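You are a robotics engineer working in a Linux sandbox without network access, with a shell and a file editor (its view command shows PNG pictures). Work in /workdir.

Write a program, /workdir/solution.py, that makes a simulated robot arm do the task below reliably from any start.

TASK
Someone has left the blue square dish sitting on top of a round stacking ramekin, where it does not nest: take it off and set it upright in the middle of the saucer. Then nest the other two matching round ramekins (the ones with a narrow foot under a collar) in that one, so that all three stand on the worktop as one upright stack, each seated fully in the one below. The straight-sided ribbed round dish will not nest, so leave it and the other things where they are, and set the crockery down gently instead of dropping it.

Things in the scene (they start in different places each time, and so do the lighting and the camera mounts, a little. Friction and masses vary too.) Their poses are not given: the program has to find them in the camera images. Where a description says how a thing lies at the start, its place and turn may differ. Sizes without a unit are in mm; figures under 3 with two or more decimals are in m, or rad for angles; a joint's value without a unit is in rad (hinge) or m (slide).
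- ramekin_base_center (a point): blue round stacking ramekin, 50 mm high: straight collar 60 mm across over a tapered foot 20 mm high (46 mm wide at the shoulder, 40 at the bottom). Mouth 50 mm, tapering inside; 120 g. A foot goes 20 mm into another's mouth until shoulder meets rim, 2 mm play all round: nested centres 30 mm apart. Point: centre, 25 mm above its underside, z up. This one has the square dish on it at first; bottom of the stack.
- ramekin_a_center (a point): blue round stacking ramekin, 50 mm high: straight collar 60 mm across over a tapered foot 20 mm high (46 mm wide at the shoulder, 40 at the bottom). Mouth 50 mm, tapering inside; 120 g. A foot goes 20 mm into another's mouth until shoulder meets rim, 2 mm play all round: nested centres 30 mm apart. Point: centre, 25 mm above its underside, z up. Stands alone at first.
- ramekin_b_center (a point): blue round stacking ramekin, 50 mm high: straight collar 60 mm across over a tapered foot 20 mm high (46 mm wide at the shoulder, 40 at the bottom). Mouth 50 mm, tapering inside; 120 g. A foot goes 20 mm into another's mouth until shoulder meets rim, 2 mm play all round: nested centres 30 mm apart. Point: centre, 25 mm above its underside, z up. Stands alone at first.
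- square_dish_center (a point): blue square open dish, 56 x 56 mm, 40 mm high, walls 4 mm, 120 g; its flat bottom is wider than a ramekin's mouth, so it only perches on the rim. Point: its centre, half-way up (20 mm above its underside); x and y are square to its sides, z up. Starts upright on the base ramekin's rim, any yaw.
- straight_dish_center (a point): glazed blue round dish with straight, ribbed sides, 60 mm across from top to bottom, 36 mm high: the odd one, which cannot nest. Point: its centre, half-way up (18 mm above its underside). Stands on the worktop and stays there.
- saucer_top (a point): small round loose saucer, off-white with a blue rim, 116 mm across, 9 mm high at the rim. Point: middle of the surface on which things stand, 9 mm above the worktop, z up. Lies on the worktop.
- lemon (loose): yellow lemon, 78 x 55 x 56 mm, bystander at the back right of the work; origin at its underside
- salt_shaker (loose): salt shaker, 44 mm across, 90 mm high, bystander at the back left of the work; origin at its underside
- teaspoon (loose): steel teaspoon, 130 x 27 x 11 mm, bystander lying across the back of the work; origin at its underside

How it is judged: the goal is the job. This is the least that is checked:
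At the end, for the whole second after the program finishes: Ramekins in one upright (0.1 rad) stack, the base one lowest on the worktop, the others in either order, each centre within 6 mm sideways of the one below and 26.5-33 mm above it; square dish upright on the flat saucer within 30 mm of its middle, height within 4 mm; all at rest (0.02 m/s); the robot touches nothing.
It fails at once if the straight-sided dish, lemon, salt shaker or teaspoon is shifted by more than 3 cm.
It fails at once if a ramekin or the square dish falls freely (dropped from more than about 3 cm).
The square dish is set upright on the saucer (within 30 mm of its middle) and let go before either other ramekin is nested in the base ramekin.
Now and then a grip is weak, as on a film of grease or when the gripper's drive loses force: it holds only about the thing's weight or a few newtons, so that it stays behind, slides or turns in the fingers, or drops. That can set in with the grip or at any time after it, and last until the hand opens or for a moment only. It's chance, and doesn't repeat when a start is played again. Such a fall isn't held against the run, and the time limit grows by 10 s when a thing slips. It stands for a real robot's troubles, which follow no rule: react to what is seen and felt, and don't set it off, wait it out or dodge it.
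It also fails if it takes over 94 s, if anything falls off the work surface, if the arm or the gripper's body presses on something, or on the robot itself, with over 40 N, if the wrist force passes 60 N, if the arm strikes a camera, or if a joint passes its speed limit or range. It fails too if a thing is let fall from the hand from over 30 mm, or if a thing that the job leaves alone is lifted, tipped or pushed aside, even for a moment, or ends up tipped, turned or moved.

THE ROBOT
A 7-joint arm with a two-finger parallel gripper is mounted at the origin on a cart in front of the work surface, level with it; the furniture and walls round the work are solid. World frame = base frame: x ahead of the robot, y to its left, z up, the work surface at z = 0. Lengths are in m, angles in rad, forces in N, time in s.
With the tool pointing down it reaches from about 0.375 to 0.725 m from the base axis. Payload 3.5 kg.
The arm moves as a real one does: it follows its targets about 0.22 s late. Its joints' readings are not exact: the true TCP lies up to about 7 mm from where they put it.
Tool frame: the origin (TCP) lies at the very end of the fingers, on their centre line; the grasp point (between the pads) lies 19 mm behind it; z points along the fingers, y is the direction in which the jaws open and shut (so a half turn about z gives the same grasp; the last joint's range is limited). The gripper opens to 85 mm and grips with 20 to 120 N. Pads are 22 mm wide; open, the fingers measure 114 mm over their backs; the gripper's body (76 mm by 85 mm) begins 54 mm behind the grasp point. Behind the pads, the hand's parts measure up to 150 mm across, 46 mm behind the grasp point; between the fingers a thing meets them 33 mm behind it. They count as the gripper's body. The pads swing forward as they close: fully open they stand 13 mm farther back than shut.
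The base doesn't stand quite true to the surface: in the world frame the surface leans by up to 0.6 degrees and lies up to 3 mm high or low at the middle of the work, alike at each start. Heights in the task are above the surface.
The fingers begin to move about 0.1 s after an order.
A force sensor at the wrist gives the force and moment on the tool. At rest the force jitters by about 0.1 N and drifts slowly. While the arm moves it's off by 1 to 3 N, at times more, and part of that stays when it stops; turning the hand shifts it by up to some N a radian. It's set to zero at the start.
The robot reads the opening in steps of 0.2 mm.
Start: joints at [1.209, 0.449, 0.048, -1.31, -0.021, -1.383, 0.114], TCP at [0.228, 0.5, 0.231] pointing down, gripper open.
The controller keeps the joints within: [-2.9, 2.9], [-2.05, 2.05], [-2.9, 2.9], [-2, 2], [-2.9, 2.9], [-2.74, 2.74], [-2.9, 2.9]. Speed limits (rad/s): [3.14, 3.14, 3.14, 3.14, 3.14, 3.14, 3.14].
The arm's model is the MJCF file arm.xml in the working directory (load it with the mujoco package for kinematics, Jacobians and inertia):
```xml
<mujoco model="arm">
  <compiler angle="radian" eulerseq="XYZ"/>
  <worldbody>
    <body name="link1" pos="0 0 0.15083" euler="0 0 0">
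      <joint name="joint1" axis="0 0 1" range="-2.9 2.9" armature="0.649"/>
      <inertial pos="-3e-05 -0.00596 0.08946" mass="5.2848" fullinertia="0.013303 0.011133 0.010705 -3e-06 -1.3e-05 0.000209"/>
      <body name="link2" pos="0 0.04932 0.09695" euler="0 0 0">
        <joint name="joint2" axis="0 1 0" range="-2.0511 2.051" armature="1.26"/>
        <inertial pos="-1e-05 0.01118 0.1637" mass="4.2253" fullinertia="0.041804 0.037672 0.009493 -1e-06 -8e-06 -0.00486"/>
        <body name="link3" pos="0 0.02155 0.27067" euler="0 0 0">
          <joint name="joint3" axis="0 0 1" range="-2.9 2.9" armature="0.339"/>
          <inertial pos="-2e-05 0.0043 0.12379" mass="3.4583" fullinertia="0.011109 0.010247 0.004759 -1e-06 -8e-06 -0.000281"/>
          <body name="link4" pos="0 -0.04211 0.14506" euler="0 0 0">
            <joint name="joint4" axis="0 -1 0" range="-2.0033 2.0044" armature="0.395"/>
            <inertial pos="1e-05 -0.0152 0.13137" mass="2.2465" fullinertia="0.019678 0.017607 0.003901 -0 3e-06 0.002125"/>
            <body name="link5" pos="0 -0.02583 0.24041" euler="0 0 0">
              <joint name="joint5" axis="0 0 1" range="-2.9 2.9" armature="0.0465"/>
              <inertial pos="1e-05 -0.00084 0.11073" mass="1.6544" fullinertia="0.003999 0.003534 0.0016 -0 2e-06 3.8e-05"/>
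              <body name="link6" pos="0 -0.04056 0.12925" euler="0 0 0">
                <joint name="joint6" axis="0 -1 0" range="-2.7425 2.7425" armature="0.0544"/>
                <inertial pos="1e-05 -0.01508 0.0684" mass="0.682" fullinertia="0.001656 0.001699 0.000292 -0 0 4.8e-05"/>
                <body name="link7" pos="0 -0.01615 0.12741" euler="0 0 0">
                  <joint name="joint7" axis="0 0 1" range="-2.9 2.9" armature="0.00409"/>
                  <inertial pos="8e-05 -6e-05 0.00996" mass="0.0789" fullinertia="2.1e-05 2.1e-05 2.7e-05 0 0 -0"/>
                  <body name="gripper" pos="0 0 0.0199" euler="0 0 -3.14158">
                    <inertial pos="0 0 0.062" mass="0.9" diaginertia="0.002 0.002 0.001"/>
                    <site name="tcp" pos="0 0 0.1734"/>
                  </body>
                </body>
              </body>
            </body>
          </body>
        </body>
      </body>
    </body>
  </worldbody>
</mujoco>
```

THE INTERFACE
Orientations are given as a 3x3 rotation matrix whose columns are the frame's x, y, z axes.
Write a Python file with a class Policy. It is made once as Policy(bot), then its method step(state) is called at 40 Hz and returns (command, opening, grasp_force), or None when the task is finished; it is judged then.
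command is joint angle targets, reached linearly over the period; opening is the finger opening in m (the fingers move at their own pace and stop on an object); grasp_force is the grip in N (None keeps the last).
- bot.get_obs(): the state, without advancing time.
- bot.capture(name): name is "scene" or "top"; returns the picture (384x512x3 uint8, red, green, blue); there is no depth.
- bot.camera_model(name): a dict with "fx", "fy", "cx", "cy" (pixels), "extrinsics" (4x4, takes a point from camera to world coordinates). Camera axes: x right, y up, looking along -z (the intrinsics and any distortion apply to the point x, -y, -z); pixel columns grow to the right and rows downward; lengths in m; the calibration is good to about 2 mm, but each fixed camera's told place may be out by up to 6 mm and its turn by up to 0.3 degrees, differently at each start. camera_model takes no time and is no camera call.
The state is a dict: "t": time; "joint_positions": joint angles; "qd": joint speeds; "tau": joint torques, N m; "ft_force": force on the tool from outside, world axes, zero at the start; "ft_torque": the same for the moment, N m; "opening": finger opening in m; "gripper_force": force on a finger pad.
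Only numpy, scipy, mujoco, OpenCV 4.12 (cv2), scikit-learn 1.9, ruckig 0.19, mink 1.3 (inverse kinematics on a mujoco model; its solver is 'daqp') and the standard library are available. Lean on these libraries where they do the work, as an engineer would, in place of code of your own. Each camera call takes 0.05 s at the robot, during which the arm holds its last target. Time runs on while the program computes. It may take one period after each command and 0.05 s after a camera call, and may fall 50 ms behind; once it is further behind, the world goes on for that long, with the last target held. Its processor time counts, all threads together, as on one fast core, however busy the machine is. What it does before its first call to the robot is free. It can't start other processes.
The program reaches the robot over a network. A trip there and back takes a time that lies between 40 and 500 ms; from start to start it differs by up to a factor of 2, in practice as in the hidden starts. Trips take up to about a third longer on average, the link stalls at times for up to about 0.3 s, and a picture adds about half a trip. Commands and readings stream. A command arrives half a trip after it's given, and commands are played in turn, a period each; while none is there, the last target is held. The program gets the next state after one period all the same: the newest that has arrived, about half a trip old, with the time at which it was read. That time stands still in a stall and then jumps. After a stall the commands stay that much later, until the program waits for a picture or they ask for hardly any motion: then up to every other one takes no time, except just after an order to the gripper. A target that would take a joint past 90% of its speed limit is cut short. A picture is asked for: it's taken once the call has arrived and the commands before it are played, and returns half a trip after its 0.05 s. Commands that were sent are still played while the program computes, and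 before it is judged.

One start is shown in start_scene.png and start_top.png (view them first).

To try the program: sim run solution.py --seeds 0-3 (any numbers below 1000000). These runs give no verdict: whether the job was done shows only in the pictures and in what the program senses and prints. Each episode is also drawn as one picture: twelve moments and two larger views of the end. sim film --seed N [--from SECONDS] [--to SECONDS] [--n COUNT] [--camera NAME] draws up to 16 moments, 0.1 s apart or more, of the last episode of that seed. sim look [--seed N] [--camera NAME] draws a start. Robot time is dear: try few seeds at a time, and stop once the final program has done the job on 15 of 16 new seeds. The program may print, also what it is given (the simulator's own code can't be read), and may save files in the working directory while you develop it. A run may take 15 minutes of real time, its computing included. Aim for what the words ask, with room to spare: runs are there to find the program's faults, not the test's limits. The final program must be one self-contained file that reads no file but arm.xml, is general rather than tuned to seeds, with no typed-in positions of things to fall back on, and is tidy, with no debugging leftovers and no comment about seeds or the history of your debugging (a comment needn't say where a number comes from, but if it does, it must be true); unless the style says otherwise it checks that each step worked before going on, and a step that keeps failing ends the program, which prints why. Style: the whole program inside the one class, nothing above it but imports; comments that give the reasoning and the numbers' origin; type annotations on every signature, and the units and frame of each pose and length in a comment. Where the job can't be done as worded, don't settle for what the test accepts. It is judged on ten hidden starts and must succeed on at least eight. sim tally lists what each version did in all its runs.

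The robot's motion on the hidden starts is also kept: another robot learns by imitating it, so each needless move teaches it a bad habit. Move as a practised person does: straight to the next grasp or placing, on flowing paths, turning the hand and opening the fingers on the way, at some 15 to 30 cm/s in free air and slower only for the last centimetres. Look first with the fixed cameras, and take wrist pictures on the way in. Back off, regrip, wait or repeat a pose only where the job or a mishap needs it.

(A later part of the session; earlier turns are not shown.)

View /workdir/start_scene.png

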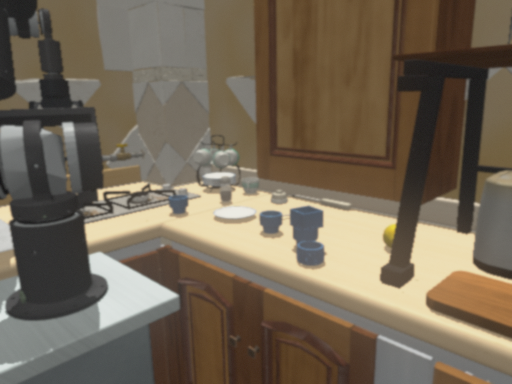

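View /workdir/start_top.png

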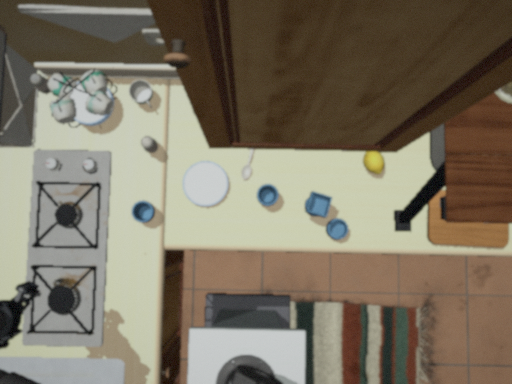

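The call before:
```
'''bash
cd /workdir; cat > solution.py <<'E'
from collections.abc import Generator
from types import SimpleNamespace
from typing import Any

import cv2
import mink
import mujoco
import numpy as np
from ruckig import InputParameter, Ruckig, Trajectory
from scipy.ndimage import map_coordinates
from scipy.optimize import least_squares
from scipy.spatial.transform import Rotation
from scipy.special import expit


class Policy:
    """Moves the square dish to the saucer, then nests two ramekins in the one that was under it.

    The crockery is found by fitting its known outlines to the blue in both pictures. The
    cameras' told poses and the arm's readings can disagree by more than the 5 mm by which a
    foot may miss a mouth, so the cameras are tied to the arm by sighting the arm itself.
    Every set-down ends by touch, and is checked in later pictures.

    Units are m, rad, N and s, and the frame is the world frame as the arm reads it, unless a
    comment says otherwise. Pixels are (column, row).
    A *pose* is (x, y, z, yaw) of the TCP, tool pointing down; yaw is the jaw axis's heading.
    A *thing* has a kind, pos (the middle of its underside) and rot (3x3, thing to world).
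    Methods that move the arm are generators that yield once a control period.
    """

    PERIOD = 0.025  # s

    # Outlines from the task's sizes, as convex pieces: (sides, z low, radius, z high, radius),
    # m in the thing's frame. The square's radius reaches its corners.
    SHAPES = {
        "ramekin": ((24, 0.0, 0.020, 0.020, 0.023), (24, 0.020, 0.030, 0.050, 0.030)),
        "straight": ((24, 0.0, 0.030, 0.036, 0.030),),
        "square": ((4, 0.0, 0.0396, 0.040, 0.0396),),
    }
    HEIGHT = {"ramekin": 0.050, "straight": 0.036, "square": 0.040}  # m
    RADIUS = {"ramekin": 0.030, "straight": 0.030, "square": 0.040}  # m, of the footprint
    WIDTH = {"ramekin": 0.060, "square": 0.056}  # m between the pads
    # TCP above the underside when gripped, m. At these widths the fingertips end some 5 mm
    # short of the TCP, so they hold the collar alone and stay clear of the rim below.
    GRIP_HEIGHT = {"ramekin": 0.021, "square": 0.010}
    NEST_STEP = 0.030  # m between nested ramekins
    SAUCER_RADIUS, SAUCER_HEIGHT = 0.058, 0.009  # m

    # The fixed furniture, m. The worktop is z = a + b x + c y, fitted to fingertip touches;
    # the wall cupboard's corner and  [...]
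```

View /workdir/dev/m.png

View /workdir/dev/m2.png

```text
Traceback (most recent call last):
  File "/workdir/dev/off.py", line 23, in <module>
    p=Policy(Bot(d)); t=time.process_time(); p._survey(); t=time.process_time()-t
                                             ~~~~~~~~~^^
  File "/workdir/solution.py", line 793, in _survey
    self._find_rest(top)
    ~~~~~~~~~~~~~~~^^^^^
  File "/workdir/solution.py", line 833, in _find_rest
    raise RuntimeError("the saucer is not in sight")
RuntimeError: the saucer is not in sight
```

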